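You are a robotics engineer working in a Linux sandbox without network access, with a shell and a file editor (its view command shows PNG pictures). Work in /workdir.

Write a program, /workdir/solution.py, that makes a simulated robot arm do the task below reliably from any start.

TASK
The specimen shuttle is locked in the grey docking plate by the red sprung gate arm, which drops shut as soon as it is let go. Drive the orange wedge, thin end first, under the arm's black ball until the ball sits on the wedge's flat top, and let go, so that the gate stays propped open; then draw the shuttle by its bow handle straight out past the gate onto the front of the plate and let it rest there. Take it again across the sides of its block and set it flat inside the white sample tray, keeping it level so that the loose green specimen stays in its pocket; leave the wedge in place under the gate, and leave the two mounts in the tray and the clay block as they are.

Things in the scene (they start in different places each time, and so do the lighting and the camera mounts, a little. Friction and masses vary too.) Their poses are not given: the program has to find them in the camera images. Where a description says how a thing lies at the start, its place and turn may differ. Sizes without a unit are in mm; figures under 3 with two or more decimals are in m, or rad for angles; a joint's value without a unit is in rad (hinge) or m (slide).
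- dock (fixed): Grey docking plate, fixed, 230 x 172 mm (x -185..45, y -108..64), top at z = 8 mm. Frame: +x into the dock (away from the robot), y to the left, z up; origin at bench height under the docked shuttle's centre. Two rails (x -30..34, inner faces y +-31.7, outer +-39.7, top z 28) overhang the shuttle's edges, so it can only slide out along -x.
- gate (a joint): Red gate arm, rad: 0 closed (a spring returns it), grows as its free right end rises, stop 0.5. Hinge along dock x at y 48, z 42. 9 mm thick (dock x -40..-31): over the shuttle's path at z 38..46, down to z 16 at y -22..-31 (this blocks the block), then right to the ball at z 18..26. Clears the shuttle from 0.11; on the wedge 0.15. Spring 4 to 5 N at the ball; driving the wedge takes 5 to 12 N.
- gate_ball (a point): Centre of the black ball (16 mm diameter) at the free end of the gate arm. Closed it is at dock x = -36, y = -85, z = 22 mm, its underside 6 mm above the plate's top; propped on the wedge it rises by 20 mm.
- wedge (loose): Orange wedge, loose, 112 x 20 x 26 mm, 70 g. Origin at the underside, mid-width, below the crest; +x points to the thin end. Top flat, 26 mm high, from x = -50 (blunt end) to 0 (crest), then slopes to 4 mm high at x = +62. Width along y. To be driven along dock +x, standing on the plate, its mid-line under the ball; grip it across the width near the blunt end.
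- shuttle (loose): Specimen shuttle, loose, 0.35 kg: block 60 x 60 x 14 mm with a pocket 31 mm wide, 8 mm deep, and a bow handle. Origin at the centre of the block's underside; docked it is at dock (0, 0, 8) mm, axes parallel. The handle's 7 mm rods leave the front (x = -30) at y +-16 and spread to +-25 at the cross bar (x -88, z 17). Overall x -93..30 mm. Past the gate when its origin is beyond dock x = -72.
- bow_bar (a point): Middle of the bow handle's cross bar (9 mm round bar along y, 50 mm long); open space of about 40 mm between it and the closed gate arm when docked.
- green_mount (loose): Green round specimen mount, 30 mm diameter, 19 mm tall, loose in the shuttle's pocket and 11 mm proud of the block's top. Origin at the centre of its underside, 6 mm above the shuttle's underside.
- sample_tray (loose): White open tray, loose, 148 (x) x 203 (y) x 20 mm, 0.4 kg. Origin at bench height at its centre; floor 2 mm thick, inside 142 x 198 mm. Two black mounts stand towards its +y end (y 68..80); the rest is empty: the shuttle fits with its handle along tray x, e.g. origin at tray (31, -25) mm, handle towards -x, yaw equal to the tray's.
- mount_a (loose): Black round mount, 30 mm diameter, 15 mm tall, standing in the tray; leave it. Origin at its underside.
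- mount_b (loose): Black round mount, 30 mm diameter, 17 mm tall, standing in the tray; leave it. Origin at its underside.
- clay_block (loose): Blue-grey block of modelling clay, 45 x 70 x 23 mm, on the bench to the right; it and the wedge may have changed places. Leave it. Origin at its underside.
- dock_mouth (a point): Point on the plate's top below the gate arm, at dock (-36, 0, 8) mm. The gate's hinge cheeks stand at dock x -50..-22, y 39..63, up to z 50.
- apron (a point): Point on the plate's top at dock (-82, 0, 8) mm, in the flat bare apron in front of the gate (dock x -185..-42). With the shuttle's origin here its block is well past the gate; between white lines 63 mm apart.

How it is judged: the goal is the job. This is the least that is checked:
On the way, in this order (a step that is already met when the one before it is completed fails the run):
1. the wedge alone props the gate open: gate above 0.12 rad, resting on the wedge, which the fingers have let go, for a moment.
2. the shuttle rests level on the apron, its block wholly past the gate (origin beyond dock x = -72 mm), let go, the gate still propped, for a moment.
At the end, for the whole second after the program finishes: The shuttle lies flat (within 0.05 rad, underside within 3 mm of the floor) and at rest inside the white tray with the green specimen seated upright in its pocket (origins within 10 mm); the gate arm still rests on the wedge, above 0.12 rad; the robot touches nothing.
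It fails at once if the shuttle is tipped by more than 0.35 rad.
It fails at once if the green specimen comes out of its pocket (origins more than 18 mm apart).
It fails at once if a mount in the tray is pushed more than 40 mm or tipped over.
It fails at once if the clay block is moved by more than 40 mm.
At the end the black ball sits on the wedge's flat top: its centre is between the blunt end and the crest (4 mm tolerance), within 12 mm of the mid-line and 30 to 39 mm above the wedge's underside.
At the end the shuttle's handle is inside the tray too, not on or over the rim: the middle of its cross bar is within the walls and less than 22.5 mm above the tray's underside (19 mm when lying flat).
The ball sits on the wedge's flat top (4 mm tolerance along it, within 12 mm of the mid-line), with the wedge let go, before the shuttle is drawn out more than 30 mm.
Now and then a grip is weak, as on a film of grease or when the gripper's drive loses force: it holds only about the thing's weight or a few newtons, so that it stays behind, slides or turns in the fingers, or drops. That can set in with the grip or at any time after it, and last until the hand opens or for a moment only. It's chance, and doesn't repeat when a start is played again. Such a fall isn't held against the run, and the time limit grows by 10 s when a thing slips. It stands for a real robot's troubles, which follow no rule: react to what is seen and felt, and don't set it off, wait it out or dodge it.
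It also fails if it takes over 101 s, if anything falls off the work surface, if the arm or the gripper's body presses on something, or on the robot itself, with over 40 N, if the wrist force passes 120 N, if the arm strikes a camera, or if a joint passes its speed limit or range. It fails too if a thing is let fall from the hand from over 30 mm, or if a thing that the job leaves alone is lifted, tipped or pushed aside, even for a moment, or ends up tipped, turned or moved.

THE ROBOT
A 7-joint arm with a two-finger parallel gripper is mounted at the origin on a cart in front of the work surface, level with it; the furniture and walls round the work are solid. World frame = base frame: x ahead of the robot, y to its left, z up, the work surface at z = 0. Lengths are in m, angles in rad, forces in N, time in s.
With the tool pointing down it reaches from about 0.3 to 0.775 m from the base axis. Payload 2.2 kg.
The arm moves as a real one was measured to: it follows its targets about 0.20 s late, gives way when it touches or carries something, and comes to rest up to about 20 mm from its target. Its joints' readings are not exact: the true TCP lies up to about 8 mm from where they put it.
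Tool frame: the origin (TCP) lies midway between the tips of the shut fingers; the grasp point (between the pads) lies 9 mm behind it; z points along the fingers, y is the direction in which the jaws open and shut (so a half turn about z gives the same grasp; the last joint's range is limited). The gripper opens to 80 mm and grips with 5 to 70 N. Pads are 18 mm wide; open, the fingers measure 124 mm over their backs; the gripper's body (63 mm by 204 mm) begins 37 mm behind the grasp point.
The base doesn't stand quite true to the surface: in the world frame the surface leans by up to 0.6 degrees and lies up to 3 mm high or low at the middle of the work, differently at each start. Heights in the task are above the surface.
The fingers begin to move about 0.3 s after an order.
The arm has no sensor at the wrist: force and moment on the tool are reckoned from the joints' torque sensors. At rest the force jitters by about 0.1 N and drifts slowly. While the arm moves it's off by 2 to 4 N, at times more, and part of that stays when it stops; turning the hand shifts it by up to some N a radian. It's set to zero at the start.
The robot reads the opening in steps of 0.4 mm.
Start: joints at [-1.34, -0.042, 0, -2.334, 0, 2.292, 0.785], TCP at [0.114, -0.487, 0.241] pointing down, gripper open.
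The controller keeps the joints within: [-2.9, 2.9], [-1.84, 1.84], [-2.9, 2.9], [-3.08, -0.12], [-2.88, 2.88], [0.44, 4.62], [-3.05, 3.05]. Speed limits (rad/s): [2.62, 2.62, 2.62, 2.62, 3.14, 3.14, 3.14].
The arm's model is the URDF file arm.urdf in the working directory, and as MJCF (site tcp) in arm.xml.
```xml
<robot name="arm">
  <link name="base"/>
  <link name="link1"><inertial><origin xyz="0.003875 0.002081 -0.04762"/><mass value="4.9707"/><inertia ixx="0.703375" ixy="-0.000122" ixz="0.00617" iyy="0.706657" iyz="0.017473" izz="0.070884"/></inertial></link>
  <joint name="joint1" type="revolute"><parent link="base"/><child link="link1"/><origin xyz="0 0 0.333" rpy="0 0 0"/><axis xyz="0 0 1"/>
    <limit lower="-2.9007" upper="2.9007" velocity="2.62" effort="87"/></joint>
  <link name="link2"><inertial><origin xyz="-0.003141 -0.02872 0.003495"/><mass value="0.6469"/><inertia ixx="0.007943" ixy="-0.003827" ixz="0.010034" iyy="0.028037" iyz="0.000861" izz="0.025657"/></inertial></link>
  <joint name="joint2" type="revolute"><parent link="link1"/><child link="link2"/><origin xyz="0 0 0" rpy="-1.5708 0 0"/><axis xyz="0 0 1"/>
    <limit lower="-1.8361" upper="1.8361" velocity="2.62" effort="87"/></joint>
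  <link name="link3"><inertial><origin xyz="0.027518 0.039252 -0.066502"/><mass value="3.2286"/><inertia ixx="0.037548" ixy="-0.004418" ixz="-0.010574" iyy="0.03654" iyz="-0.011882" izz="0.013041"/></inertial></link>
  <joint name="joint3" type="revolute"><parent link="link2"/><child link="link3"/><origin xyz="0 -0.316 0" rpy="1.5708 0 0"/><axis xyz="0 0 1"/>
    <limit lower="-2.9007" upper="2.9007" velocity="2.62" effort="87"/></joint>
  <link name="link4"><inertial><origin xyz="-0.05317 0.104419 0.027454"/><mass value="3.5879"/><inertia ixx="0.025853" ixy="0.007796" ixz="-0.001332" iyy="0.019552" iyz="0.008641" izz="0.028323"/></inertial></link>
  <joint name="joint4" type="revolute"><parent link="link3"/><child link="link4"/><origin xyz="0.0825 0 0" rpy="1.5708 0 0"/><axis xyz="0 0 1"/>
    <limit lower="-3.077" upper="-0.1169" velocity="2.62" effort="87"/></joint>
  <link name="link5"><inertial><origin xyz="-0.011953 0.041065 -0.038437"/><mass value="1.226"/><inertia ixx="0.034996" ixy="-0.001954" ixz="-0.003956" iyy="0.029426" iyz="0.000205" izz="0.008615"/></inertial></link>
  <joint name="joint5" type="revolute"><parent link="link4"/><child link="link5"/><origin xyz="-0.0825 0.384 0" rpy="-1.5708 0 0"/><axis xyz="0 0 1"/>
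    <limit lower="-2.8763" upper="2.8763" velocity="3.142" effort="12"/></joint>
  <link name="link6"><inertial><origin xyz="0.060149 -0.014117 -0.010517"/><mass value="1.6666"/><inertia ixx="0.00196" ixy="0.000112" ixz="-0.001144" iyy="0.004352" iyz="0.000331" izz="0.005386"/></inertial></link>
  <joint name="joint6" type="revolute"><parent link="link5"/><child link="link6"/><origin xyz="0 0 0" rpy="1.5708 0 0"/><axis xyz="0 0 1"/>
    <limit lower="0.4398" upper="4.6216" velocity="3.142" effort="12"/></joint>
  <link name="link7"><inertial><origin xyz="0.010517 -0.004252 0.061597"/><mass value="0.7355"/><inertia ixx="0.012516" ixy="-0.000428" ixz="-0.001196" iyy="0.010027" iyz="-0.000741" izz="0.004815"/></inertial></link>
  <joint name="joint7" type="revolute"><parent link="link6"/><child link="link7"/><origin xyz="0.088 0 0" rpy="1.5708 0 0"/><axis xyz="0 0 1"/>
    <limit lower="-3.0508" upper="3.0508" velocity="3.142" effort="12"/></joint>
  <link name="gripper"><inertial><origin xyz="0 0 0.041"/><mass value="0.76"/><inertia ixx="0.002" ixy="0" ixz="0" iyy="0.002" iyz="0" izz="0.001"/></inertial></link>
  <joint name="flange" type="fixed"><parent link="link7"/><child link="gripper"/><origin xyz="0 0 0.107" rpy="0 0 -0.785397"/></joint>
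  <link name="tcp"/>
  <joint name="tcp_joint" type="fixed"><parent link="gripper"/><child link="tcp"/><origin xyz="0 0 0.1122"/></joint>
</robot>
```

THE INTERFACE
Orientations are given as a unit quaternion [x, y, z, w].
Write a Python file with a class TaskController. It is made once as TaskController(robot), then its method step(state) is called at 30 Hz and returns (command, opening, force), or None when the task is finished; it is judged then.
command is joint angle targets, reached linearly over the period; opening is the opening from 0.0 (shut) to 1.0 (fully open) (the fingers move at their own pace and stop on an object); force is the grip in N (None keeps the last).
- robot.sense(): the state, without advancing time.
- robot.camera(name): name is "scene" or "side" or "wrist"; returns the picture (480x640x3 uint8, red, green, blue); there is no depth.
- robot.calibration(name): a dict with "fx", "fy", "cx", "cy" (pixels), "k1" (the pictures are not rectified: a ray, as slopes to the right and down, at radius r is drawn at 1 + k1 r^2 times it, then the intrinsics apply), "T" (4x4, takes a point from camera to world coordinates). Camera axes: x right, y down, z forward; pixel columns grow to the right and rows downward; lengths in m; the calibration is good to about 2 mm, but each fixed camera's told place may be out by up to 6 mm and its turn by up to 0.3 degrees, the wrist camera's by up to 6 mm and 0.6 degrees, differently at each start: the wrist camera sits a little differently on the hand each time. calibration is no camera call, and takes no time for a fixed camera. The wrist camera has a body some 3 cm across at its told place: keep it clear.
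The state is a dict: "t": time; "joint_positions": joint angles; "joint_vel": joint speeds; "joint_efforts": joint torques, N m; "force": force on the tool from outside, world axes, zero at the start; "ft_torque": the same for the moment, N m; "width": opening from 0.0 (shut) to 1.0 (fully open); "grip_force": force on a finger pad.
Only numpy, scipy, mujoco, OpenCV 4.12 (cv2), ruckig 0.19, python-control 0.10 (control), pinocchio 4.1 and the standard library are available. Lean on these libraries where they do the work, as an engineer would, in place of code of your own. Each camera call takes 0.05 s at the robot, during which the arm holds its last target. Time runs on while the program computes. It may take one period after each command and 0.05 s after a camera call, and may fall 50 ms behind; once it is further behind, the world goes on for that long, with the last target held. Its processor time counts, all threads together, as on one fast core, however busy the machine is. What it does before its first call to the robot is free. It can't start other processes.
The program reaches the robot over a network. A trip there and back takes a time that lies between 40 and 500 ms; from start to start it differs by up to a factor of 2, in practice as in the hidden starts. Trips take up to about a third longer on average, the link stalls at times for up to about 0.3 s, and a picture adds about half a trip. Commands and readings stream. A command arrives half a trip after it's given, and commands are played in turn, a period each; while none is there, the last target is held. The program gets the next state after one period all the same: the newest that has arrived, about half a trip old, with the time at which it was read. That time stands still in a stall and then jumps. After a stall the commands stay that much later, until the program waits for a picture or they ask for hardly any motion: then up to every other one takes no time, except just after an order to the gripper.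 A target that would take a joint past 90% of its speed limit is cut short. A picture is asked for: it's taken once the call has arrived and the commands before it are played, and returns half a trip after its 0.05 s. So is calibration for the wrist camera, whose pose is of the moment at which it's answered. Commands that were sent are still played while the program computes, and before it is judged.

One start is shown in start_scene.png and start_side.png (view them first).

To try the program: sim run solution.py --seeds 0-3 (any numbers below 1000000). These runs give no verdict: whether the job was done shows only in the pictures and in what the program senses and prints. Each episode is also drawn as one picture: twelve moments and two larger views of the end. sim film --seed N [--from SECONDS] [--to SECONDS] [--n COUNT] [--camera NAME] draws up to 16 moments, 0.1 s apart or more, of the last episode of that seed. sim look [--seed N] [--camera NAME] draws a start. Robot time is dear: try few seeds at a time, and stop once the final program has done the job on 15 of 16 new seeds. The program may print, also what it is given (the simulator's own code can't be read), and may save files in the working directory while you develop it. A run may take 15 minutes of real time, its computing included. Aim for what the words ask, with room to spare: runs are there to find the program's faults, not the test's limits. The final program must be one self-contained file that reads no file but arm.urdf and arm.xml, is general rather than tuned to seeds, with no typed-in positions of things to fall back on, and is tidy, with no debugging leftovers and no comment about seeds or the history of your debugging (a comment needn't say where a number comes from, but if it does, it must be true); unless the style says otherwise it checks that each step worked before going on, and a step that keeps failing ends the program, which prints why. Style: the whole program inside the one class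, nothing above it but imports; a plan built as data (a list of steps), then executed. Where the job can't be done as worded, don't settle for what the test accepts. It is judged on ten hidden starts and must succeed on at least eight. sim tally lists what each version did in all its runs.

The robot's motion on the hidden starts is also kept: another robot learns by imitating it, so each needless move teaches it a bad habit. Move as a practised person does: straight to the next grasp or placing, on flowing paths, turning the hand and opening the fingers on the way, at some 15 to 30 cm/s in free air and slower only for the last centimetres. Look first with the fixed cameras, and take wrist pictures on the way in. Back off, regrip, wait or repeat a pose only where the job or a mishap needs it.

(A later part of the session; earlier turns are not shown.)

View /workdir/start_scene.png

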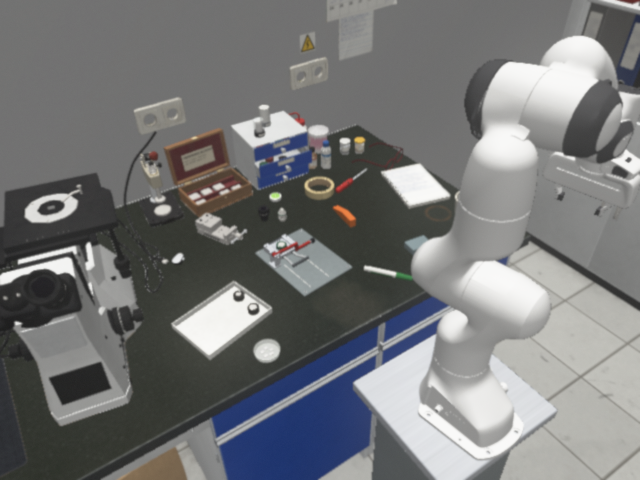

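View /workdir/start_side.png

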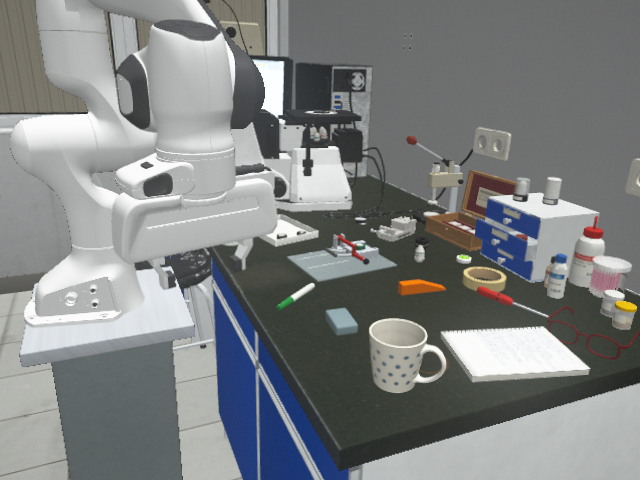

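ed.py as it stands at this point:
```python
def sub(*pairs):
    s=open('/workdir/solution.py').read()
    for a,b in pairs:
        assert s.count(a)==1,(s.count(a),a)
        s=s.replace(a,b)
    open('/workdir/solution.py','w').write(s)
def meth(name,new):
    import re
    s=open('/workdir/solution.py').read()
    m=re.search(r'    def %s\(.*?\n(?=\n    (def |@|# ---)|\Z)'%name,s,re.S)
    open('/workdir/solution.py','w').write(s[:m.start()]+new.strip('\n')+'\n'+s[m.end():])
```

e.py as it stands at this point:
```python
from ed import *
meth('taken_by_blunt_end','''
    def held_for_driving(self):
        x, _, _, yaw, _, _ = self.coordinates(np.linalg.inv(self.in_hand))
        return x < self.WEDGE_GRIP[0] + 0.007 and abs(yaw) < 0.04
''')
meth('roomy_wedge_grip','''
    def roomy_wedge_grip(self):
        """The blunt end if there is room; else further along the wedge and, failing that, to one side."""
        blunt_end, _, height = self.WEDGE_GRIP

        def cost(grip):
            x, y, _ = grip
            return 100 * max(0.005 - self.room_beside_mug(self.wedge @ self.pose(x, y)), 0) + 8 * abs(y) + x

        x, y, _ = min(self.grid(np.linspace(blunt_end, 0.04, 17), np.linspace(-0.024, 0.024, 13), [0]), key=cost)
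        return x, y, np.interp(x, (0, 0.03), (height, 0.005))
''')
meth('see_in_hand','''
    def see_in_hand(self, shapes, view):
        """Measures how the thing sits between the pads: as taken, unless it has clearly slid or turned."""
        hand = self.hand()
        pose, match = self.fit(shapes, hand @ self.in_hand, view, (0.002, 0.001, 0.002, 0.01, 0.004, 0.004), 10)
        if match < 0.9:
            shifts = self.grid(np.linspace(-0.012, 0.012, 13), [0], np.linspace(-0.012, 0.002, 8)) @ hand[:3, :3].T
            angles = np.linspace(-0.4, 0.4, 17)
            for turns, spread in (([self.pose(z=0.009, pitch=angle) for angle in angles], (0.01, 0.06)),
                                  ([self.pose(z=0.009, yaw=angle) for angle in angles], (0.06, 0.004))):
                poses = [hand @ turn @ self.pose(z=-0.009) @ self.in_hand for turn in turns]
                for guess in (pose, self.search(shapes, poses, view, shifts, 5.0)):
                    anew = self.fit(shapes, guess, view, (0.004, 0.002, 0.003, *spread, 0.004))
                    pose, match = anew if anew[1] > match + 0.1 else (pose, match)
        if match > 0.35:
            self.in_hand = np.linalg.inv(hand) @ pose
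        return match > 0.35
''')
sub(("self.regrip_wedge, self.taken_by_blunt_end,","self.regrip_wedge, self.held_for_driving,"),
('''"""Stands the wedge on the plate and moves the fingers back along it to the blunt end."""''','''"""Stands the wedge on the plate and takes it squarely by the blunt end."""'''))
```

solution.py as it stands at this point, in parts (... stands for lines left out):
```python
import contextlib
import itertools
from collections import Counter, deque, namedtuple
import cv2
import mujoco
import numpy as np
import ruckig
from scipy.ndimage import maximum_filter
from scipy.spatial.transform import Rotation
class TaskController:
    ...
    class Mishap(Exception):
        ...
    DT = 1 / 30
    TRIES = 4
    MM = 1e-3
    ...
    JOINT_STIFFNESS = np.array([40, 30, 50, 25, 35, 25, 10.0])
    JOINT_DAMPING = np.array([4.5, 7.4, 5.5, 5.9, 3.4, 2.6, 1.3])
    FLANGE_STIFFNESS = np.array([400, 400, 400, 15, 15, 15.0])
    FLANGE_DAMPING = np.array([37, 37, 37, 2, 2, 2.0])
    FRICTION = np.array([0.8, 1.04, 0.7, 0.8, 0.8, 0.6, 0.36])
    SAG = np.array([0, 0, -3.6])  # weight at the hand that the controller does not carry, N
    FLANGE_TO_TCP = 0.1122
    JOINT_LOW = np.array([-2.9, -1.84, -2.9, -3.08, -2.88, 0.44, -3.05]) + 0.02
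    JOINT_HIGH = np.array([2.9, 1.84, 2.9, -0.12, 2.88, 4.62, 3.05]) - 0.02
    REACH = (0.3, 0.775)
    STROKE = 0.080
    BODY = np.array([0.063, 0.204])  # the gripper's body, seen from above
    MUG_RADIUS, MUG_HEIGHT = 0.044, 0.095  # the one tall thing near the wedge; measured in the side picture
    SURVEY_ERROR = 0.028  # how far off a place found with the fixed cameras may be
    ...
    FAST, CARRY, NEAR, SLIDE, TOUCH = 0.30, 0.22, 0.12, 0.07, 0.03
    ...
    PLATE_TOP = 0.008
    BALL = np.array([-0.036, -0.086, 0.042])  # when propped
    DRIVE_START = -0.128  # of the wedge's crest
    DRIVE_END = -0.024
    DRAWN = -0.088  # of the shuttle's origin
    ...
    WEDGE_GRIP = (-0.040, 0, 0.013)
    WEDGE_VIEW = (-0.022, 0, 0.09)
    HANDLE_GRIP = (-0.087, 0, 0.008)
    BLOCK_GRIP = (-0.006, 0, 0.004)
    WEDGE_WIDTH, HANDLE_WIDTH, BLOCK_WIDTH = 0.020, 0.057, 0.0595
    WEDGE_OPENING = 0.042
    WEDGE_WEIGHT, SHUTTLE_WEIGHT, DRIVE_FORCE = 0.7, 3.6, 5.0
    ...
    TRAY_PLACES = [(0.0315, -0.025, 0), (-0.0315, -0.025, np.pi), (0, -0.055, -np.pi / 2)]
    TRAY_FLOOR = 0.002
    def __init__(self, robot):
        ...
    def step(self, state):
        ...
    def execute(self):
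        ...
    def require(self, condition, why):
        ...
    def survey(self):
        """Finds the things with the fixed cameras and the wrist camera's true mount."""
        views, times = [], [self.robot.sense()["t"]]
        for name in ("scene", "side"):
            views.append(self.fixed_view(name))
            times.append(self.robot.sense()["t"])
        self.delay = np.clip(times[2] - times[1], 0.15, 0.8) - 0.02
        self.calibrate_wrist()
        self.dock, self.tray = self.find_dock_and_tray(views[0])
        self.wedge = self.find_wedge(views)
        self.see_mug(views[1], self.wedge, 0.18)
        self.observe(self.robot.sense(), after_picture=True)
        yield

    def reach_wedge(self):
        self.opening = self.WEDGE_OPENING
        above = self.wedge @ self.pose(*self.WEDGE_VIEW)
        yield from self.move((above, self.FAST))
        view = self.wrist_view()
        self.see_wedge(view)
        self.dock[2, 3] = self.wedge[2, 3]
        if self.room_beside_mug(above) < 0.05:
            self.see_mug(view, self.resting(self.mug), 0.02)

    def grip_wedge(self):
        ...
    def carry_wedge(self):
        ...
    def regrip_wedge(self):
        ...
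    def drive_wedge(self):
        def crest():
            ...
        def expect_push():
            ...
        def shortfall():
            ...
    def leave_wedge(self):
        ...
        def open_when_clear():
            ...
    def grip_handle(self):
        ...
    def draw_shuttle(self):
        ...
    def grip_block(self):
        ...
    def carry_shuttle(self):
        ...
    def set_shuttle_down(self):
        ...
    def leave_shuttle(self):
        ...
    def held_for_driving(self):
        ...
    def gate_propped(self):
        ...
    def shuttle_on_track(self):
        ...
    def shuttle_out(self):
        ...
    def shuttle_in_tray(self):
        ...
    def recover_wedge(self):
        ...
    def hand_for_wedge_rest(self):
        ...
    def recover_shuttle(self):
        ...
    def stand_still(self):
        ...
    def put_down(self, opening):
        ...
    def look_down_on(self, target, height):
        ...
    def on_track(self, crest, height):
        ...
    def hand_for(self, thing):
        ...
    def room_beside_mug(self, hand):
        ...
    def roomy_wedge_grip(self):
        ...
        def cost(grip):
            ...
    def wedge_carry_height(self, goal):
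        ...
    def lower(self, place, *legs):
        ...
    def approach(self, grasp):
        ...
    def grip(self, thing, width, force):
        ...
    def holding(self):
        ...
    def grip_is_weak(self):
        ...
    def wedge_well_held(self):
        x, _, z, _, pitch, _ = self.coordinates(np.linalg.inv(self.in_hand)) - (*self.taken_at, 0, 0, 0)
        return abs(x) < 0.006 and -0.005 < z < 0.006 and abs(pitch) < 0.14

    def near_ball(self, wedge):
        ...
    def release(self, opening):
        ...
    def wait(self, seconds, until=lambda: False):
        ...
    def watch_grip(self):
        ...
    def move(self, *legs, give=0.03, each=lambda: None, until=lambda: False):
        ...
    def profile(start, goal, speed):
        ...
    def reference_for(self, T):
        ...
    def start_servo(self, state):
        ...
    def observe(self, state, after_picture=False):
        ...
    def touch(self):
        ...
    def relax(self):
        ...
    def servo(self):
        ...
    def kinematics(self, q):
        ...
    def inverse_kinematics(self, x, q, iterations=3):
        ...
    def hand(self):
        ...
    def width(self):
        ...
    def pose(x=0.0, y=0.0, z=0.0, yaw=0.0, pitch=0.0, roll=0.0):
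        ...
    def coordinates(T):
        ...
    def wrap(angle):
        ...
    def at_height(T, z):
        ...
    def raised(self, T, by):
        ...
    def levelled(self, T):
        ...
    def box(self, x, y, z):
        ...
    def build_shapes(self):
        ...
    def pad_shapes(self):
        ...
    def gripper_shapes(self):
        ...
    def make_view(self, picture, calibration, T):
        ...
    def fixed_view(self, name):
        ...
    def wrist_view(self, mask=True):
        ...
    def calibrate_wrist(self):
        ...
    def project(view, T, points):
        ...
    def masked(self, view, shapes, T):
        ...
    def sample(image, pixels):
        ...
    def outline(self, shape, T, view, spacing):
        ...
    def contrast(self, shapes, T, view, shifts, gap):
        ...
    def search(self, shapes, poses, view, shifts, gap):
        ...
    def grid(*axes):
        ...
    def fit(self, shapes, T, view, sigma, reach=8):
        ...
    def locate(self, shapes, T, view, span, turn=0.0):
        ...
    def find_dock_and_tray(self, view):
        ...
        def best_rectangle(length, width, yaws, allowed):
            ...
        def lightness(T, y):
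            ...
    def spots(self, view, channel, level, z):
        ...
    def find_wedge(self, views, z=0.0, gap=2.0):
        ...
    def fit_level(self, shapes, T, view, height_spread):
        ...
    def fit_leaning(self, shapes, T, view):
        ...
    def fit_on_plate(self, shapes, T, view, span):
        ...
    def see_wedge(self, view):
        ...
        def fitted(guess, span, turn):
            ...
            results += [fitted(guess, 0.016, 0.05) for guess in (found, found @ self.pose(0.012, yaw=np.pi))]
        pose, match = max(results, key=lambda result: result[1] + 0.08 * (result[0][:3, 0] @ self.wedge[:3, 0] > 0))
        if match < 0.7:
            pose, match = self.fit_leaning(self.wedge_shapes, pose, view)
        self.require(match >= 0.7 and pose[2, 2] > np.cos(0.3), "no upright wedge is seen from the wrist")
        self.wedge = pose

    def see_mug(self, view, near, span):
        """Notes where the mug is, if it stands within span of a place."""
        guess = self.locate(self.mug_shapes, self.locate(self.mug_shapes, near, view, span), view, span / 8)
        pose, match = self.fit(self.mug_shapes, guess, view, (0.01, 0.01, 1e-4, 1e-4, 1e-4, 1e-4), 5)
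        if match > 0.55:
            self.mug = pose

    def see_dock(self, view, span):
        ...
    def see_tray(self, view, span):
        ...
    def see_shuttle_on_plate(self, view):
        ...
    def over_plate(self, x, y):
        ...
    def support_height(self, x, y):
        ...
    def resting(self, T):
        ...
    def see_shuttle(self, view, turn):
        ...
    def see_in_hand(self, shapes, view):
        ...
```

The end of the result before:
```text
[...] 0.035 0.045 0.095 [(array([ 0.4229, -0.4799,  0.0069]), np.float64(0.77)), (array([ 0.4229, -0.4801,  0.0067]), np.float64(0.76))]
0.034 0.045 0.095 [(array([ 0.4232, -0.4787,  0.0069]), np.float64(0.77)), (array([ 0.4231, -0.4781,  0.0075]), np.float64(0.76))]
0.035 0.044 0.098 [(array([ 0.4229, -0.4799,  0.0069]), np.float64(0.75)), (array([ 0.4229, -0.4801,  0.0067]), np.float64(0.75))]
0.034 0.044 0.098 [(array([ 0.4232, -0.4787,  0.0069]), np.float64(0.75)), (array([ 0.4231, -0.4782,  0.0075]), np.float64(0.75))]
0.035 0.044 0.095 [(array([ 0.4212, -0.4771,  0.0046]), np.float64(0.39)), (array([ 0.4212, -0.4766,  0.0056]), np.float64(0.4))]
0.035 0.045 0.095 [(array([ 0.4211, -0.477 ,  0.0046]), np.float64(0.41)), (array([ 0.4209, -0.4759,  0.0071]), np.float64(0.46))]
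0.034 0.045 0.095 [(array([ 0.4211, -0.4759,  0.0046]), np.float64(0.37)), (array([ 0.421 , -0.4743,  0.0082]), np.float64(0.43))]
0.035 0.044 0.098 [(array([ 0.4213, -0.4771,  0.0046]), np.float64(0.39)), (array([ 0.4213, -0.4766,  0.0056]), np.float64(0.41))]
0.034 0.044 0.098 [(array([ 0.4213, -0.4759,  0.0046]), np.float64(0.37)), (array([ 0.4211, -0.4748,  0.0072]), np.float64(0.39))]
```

```bash
cd /workdir && cat > e.py <<'E'
from ed import *
sub(("and abs(yaw) < 0.04","and abs(yaw) < 0.07"),
("return abs(x) < 0.006 and -0.005 < z","return -0.006 < x < 0.012 and -0.005 < z"),
("def see_mug(self, view, near, span):","def see_mug(self, view, near, span, least_match):"),
("        if match > 0.55:\n            self.mug","        if match > least_match:\n            self.mug"),
("self.see_mug(views[1], self.wedge, 0.18)","self.see_mug(views[1], self.wedge, 0.18, 0.55)"),
("self.resting(self.mug), 0.02)","self.resting(self.mug), 0.02, 0.3)"))
E
python e.py; python mkdev.py && sim run dev.py --seeds 102,1107,1089,1047
```

```text
seed 102: ran (37.07 s, 0.6 s of it while the program computed)
  peaks (forces smoothed over 0.04 s; joint_speed as a share of its limit): {'wrist_N': 7.7, 'joint_speed': 0.47}
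  printed:
    6.5 s, carry wedge: the grip went weak
    10.2 s, carry wedge: the wedge has shifted in the fingers
    Done at 35.6 s.
    data/r1799223492.828.pkl survey@0.0 reach wedge@1.5 grip wedge@3.7 carry wedge@5.8 recover@6.5 carry wedge@7.5 recover@10.2 grip wedge@15.2 carry wedge@17.3 drive wedge@18.3 leave wedge@20.7 grip handle@23.0 draw shuttle@24.8 grip block@27.2 carry shuttle@29.1 set shuttle down@31.8 leave shuttle@33.2
    ball in wedge [-15.3  -1.6  34.3] shuttle vs place [ 0.9 -0.4 -0.5 -0.7  5.5  0.4]
    weak (6.3, 'carry wedge', 19.0) (6.3, 'carry wedge', 6.8)
    max err dict_values([0.0, 1.6, 2.6, 1.9, 4.5, 2.8, 3.6, 1.5, 2.7, 2.2, 3.5, 2.5, 1.8])
seed 1107: ran (32.64 s, 0.54 s of it while the program computed)
  peaks (forces smoothed over 0.04 s; joint_speed as a share of its limit): {'wrist_N': 7.37, 'joint_speed': 0.52}
  printed:
    Done at 31.2 s.
    data/r1799223486.610.pkl survey@0.0 reach wedge@1.5 grip wedge@4.7 carry wedge@6.8 regrip wedge@10.5 drive wedge@13.9 leave wedge@15.9 grip handle@18.5 draw shuttle@20.3 grip block@22.8 carry shuttle@24.6 set shuttle down@27.4 leave shuttle@28.8
    ball in wedge [-16.9   0.9  34.3] shuttle vs place [ -1.1  -2.7   0.  -11.4   0.2   6.6]
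    weak (14.2, 'drive wedge', 19.0) (15.0, 'drive wedge', 18.7)
    max err dict_values([0.0, 1.0, 2.3, 3.3, 2.2, 2.0, 4.3, 2.5, 2.0, 2.1, 3.1, 1.5, 1.6])
seed 1089: ran (31.48 s, 0.71 s of it while the program computed)
  peaks (forces smoothed over 0.04 s; joint_speed as a share of its limit): {'wrist_N': 7.33, 'joint_speed': 0.53}
  printed:
    Done at 30.0 s.
    data/r1799223484.765.pkl survey@0.0 reach wedge@1.4 grip wedge@3.9 carry wedge@6.1 regrip wedge@9.3 drive wedge@12.7 leave wedge@14.6 grip handle@17.0 draw shuttle@18.7 grip block@21.4 carry shuttle@23.2 set shuttle down@26.4 leave shuttle@27.7
    ball in wedge [-13.1   0.7  34.1] shuttle vs place [ 1.   1.3  0.   7.2  3.7 -4.5]
    weak (14.1, 'drive wedge', 8.1) (14.1, 'drive wedge', 8.1)
    max err dict_values([0.0, 1.6, 3.1, 2.7, 1.7, 3.5, 3.7, 1.8, 2.5, 1.8, 4.2, 1.2, 3.3])
seed 1047: ran (27.0 s, 0.67 s of it while the program computed)
  peaks (forces smoothed over 0.04 s; joint_speed as a share of its limit): {'wrist_N': 5.75, 'joint_speed': 0.33}
  printed:
    Done at 25.6 s.
    data/r1799223480.863.pkl survey@0.0 reach wedge@1.4 grip wedge@3.7 carry wedge@5.6 drive wedge@8.1 leave wedge@10.6 grip handle@12.7 draw shuttle@14.4 grip block@16.9 carry shuttle@18.7 set shuttle down@21.9 leave shuttle@23.2
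    ball in wedge [-14.5   0.8  34.3] shuttle vs place [-0.8 -1.  -0.4 -0.7  3.2 -0. ]
    max err dict_values([0.0, 1.7, 1.7, 3.1, 2.6, 3.5, 1.0, 1.7, 2.1, 3.0, 3.8, 2.2])
seed 102 drawn, picture: /workdir/pics/film_64_102.png
seed 1047 drawn, picture: /workdir/pics/film_64_1047.png
seed 1089 drawn, picture: /workdir/pics/film_64_1089.png
seed 1107 drawn, picture: /workdir/pics/film_64_1107.png
4 run
```

```bash
cd /workdir && awk 'length>120{print FILENAME": "FNR": "length}' solution.py; sed -n 28,300p solution.py
```

```text
    TRIES = 4
    MM = 1e-3

    # The arm behaves as a joint spring plus a spring at the flange, with dry friction.
    JOINT_STIFFNESS = np.array([40, 30, 50, 25, 35, 25, 10.0])
    JOINT_DAMPING = np.array([4.5, 7.4, 5.5, 5.9, 3.4, 2.6, 1.3])
    FLANGE_STIFFNESS = np.array([400, 400, 400, 15, 15, 15.0])
    FLANGE_DAMPING = np.array([37, 37, 37, 2, 2, 2.0])
    FRICTION = np.array([0.8, 1.04, 0.7, 0.8, 0.8, 0.6, 0.36])
    SAG = np.array([0, 0, -3.6])  # weight at the hand that the controller does not carry, N
    FLANGE_TO_TCP = 0.1122
    JOINT_LOW = np.array([-2.9, -1.84, -2.9, -3.08, -2.88, 0.44, -3.05]) + 0.02
    JOINT_HIGH = np.array([2.9, 1.84, 2.9, -0.12, 2.88, 4.62, 3.05]) - 0.02
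    REACH = (0.3, 0.775)
    STROKE = 0.080
    BODY = np.array([0.063, 0.204])  # the gripper's body, seen from above
    MUG_RADIUS, MUG_HEIGHT = 0.044, 0.095  # the one tall thing near the wedge; measured in the side picture
    SURVEY_ERROR = 0.028  # how far off a place found with the fixed cameras may be

    # Speeds, m/s
    FAST, CARRY, NEAR, SLIDE, TOUCH = 0.30, 0.22, 0.12, 0.07, 0.03

    # In the dock's frame, m
    PLATE_TOP = 0.008
    BALL = np.array([-0.036, -0.086, 0.042])  # when propped
    DRIVE_START = -0.128  # of the wedge's crest
    DRIVE_END = -0.024
    DRAWN = -0.088  # of the shuttle's origin

    # Where the TCP goes on each thing, in its own frame, m
    WEDGE_GRIP = (-0.040, 0, 0.013)
    WEDGE_VIEW = (-0.022, 0, 0.09)
    HANDLE_GRIP = (-0.087, 0, 0.008)
    BLOCK_GRIP = (-0.006, 0, 0.004)
    WEDGE_WIDTH, HANDLE_WIDTH, BLOCK_WIDTH = 0.020, 0.057, 0.0595
    WEDGE_OPENING = 0.042
    WEDGE_WEIGHT, SHUTTLE_WEIGHT, DRIVE_FORCE = 0.7, 3.6, 5.0

    # Free places for the shuttle in the tray's frame (x, y, yaw), each with a wall in the wrist camera's view
    TRAY_PLACES = [(0.0315, -0.025, 0), (-0.0315, -0.025, np.pi), (0, -0.055, -np.pi / 2)]
    TRAY_FLOOR = 0.002

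    def __init__(self, robot):
        cv2.setNumThreads(1)
        self.robot = robot
        self.model = mujoco.MjModel.from_xml_path("arm.xml")
        self.data = mujoco.MjData(self.model)
        self.build_shapes()
        Step = self.Step
        wedge, shuttle = self.recover_wedge, self.recover_shuttle
        self.plan = [
            # name, action, skipped if, recovery after a mishap, step to resume at
            Step("survey", self.survey, None, None, "survey"),
            Step("reach wedge", self.reach_wedge, None, wedge, "grip wedge"),
            Step("grip wedge", self.grip_wedge, lambda: self.holding() or self.gate_propped(), wedge, "grip wedge"),
            Step("carry wedge", self.carry_wedge, self.gate_propped, wedge, "grip wedge"),
            Step("regrip wedge", self.regrip_wedge, self.held_for_driving, wedge, "grip wedge"),
            Step("drive wedge", self.drive_wedge, self.gate_propped, wedge, "grip wedge"),
            Step("leave wedge", self.leave_wedge, None, wedge, "grip wedge"),
            Step("grip handle", self.grip_handle, self.shuttle_out, shuttle, "grip handle"),
            Step("draw shuttle", self.draw_shuttle, self.shuttle_out, shuttle, "grip handle"),
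            Step("grip block", self.grip_block, self.shuttle_in_tray, shuttle, "grip handle"),
            Step("carry shuttle", self.carry_shuttle, self.shuttle_in_tray, shuttle, "grip handle"),
            Step("set shuttle down", self.set_shuttle_down, self.shuttle_in_tray, shuttle, "grip handle"),
            Step("leave shuttle", self.leave_shuttle, None, shuttle, "grip handle"),
        ]
        self.program = self.execute()
        self.state = None
        self.opening, self.grip_force = self.STROKE, 20.0
        self.held_width = self.mug = None
        self.taken_at = self.WEDGE_GRIP

    # ------------------------------------------------------------------ execution

    def step(self, state):
        if self.state is None:
            self.start_servo(state)
        self.observe(state)
        try:
            next(self.program)
        except StopIteration:
            return None
        return self.servo(), self.opening / self.STROKE, self.grip_force

    def execute(self):
        """Runs the plan; after a mishap, the step's recovery and then the step it names."""
        names = [step.name for step in self.plan]
        failures = Counter()
        index, recovering = 0, False
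        while index < len(self.plan):
            step = self.plan[index]
            try:
                if recovering:
                    if step.recover:
                        yield from step.recover()
                    index, recovering = names.index(step.resume), False
                else:
                    if not (step.done and step.done()):
                        yield from step.action()
                    index += 1
            except self.Mishap as mishap:
                failures[step.name] += 1
                print(f"{self.clock:.1f} s, {step.name}: {mishap}")
                if failures[step.name] >= self.TRIES:
                    print(f"Giving up: '{step.name}' failed {self.TRIES} times.")
                    return
                recovering = True
        print(f"Done at {self.clock:.1f} s.")

    def require(self, condition, why):
        if not condition:
            raise self.Mishap(why)

    # ------------------------------------------------------------------ the steps

    def survey(self):
        """Finds the things with the fixed cameras and the wrist camera's true mount."""
        views, times = [], [self.robot.sense()["t"]]
        for name in ("scene", "side"):
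            views.append(self.fixed_view(name))
            times.append(self.robot.sense()["t"])
        self.delay = np.clip(times[2] - times[1], 0.15, 0.8) - 0.02
        self.calibrate_wrist()
        self.dock, self.tray = self.find_dock_and_tray(views[0])
        self.wedge = self.find_wedge(views)
        self.see_mug(views[1], self.wedge, 0.18, 0.55)
        self.observe(self.robot.sense(), after_picture=True)
        yield

    def reach_wedge(self):
        self.opening = self.WEDGE_OPENING
        above = self.wedge @ self.pose(*self.WEDGE_VIEW)
        yield from self.move((above, self.FAST))
        view = self.wrist_view()
        self.see_wedge(view)
        self.dock[2, 3] = self.wedge[2, 3]
        if self.room_beside_mug(above) < 0.05:
            self.see_mug(view, self.resting(self.mug), 0.02, 0.3)

    def grip_wedge(self):
        x, y, z = self.roomy_wedge_grip()
        self.taken_at = x, 0, z
        self.opening = min(self.WEDGE_OPENING + 2 * abs(y), self.STROKE)
        yield from self.approach(self.wedge @ self.pose(x, y, z))
        yield from self.grip(self.wedge, self.WEDGE_WIDTH, 60.0)

    def carry_wedge(self):
        """Brings the wedge just above the plate, in line with the ball."""
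        start = self.hand_for(self.on_track(self.DRIVE_START, 0.016))
        held = self.hand() @ self.in_hand
        x, y, _, yaw, _, _ = self.coordinates(np.linalg.inv(self.dock) @ held)
        if self.near_ball(held):
            if abs(yaw) < 0.1 and abs(y - self.BALL[1]) < 0.006:
                return  # in line already: drive on from here
            legs = [(self.hand_for(held @ self.pose(self.DRIVE_START - x)), self.SLIDE), (start, self.SLIDE)]
        elif np.linalg.norm(self.hand()[:2, 3] - start[:2, 3]) < 0.02 and abs(yaw) < 0.2:
            legs = [(self.at_height(self.hand(), start[2, 3]), self.NEAR), (start, self.NEAR)]
        else:
            height = self.dock[2, 3] + self.wedge_carry_height(start) + self.taken_at[2]
            legs = [(self.at_height(self.hand(), height), self.NEAR),
                    (self.at_height(start, height), self.CARRY), (start, self.NEAR)]
        self.load = np.array([0, 0, -self.WEDGE_WEIGHT])
        yield from self.move(*legs, give=0.012,
                             each=lambda: self.require(not self.grip_is_weak(), "the grip went weak"))
        view = self.wrist_view()
        seen = self.see_in_hand(self.wedge_shapes, view)
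        self.see_dock(self.masked(view, self.wedge_shapes, self.hand() @ self.in_hand), self.SURVEY_ERROR)
        self.require(seen and self.wedge_well_held(), "the wedge has shifted in the fingers")

    def regrip_wedge(self):
        """Stands the wedge on the plate and takes it squarely by the blunt end."""
        yield from self.lower(self.on_track(self.DRIVE_START, 0))
        yield from self.release(self.WEDGE_OPENING)
        self.wedge = self.hand() @ self.in_hand
        yield from self.grip_wedge()

    def drive_wedge(self):
        def crest():
            return (np.linalg.inv(self.dock) @ self.pose(*self.reference[:6]) @ self.in_hand)[:3, 3]

        def expect_push():
            x, _, z = crest()
            if z < self.PLATE_TOP + 0.002:
                self.touch()
                push = self.DRIVE_FORCE * np.clip((x + 0.062 - self.BALL[0]) / 0.006, 0, 1)
                self.load = self.dock[:3, :3] @ [-push, 0, 1.0]

        def shortfall():
            return self.error @ self.dock[:3, 0]

        stops = [(self.DRIVE_END, -0.001, self.SLIDE)]
        if crest()[2] > self.PLATE_TOP + 0.004 and crest()[0] < self.DRIVE_START + 0.035:
            stops = [(self.DRIVE_START, 0.004, self.SLIDE), (self.DRIVE_START + 0.004, -0.001, self.TOUCH)] + stops
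        yield from self.move(*[(self.hand_for(self.on_track(x, z)), speed) for x, z, speed in stops], each=expect_push)
        yield from self.wait(self.delay / 2)
        yield from self.wait(2.5, until=lambda: shortfall() < 0.003)
        self.require(shortfall() < 0.007, "the wedge will not go in")

    def leave_wedge(self):
        """Lets go, moves over the handle, and checks from there that the gate is propped."""
        if self.held_width:
            yield from self.release(self.WEDGE_OPENING)
            self.wedge = self.hand() @ self.in_hand
        above = self.dock @ self.pose(z=self.PLATE_TOP + 0.045) @ self.pose(*self.HANDLE_GRIP)
        clear = self.at_height(self.hand(), max(above[2, 3], self.reference[2]))

        def open_when_clear():
            if self.reference[2] > above[2, 3] - 0.02:
                self.opening = self.STROKE

        yield from self.move((clear, self.NEAR), (above, self.CARRY), each=open_when_clear)
        view = self.wrist_view()
        self.see_dock(view, 0.008)
        self.wedge, match = self.fit_on_plate(self.wedge_shapes, self.wedge, view, 0.012)
        self.require(match > 0.4 and self.gate_propped(), "the ball is not on the wedge's flat top")
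        self.shuttle = self.dock @ self.pose(z=self.PLATE_TOP)

    def grip_handle(self):
        """Takes the bow handle by the two ends of its cross bar."""
        yield from self.approach(self.shuttle @ self.pose(*self.HANDLE_GRIP))
        yield from self.grip(self.shuttle, self.HANDLE_WIDTH, 30.0)

    def draw_shuttle(self):
        out = self.dock @ self.pose(self.DRAWN, 0, self.PLATE_TOP)
        self.load = self.dock[:3, :3] @ [1.0, 0, 0]
        yield from self.move((self.hand_for(out), self.SLIDE))
        yield from self.wait(2.0, until=lambda: self.error @ self.dock[:3, 0] > -0.004)
        yield from self.release(self.STROKE)
        self.shuttle = self.hand() @ self.in_hand
        self.see_shuttle_on_plate(self.wrist_view())
        self.require(self.shuttle_out(), "the shuttle did not come out past the gate")

    def grip_block(self):
        yield from self.approach(self.shuttle @ self.pose(*self.BLOCK_GRIP))
        yield from self.grip(self.shuttle, self.BLOCK_WIDTH, 60.0)

    def carry_shuttle(self):
        """Carries the shuttle low, round the gate's hinge, to above its place in the tray."""
        places = [self.pose(x, y, self.TRAY_FLOOR, yaw) for x, y, yaw in self.TRAY_PLACES]
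        self.tray[2, 3] = self.dock[2, 3] + 0.001
        self.place = max(places, key=lambda p: (self.tray @ p)[:3, 0] @ self.shuttle[:3, 0])
        above = self.hand_for(self.raised(self.tray @ self.place, 0.033))
        height = max(above[2, 3], self.hand()[2, 3] + 0.02)
        lifted = self.at_height(self.hand(), height)
        legs = [(lifted, self.NEAR)]
        here, there = (np.linalg.inv(self.dock) @ T for T in (lifted, above))
        if here[1, 3] < 0.09 and there[0, 3] > here[0, 3] - 0.05:
            here[1, 3] = min(0.13, there[1, 3])
            legs.append((self.dock @ here, self.CARRY))
        legs.append((above, self.CARRY))
        self.load = np.array([0, 0, -self.SHUTTLE_WEIGHT])
        yield from self.move(*legs)
        view = self.wrist_view()
        self.require(self.see_in_hand(self.shuttle_shapes, view), "the shuttle is not seen between the fingers")
        self.see_tray(self.masked(view, self.shuttle_shapes, self.hand() @ self.in_hand), self.SURVEY_ERROR)

    def set_shuttle_down(self):
        down = self.tray @ self.place
        yield from self.lower(down, (self.hand_for(self.raised(down, 0.025)), self.NEAR))

    def leave_shuttle(self):
        if self.held_width:
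            yield from self.release(self.STROKE)
            self.shuttle = self.hand() @ self.in_hand
            yield from self.look_down_on(self.shuttle @ self.pose(-0.045), 0.09)
            view = self.wrist_view()
            self.see_tray(self.masked(view, self.shuttle_shapes, self.shuttle), 0.02)
            self.see_shuttle(view, 0.1)
        self.require(self.shuttle_in_tray(), "the shuttle does not lie flat inside the tray")

    # ------------------------------------------------------------------ what has been seen to be done

    def held_for_driving(self):
```

```bash
cd /workdir && cat > e.py <<'E'
from ed import *
sub(('''            Step("regrip wedge", self.regrip_wedge, self.held_for_driving, wedge, "grip wedge"),
''','''            Step("regrip wedge", self.regrip_wedge, lambda: self.gate_propped() or self.held_for_driving(),
                 wedge, "grip wedge"),
'''))
E
python e.py; sim run solution.py --seeds 200-203
```

```text
seed 200: ran (32.83 s, 0.7 s of it while the program computed)
  peaks (forces smoothed over 0.04 s; joint_speed as a share of its limit): {'wrist_N': 8.35, 'joint_speed': 0.52}
  printed:
    Done at 31.4 s.
seed 201: ran (28.72 s, 0.57 s of it while the program computed)
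  peaks (forces smoothed over 0.04 s; joint_speed as a share of its limit): {'wrist_N': 6.59, 'joint_speed': 0.28}
  printed:
    Done at 27.3 s.
seed 202: ran (26.52 s, 0.52 s of it while the program computed)
  peaks (forces smoothed over 0.04 s; joint_speed as a share of its limit): {'wrist_N': 6.79, 'joint_speed': 0.43}
  printed:
    Done at 25.1 s.
seed 203: ran (28.93 s, 0.54 s of it while the program computed)
  peaks (forces smoothed over 0.04 s; joint_speed as a share of its limit): {'wrist_N': 6.28, 'joint_speed': 0.54}
  printed:
    Done at 27.5 s.
seed 200 drawn, picture: /workdir/pics/film_68_200.png
seed 201 drawn, picture: /workdir/pics/film_68_201.png
seed 202 drawn, picture: /workdir/pics/film_68_202.png
seed 203 drawn, picture: /workdir/pics/film_68_203.png
4 run
```

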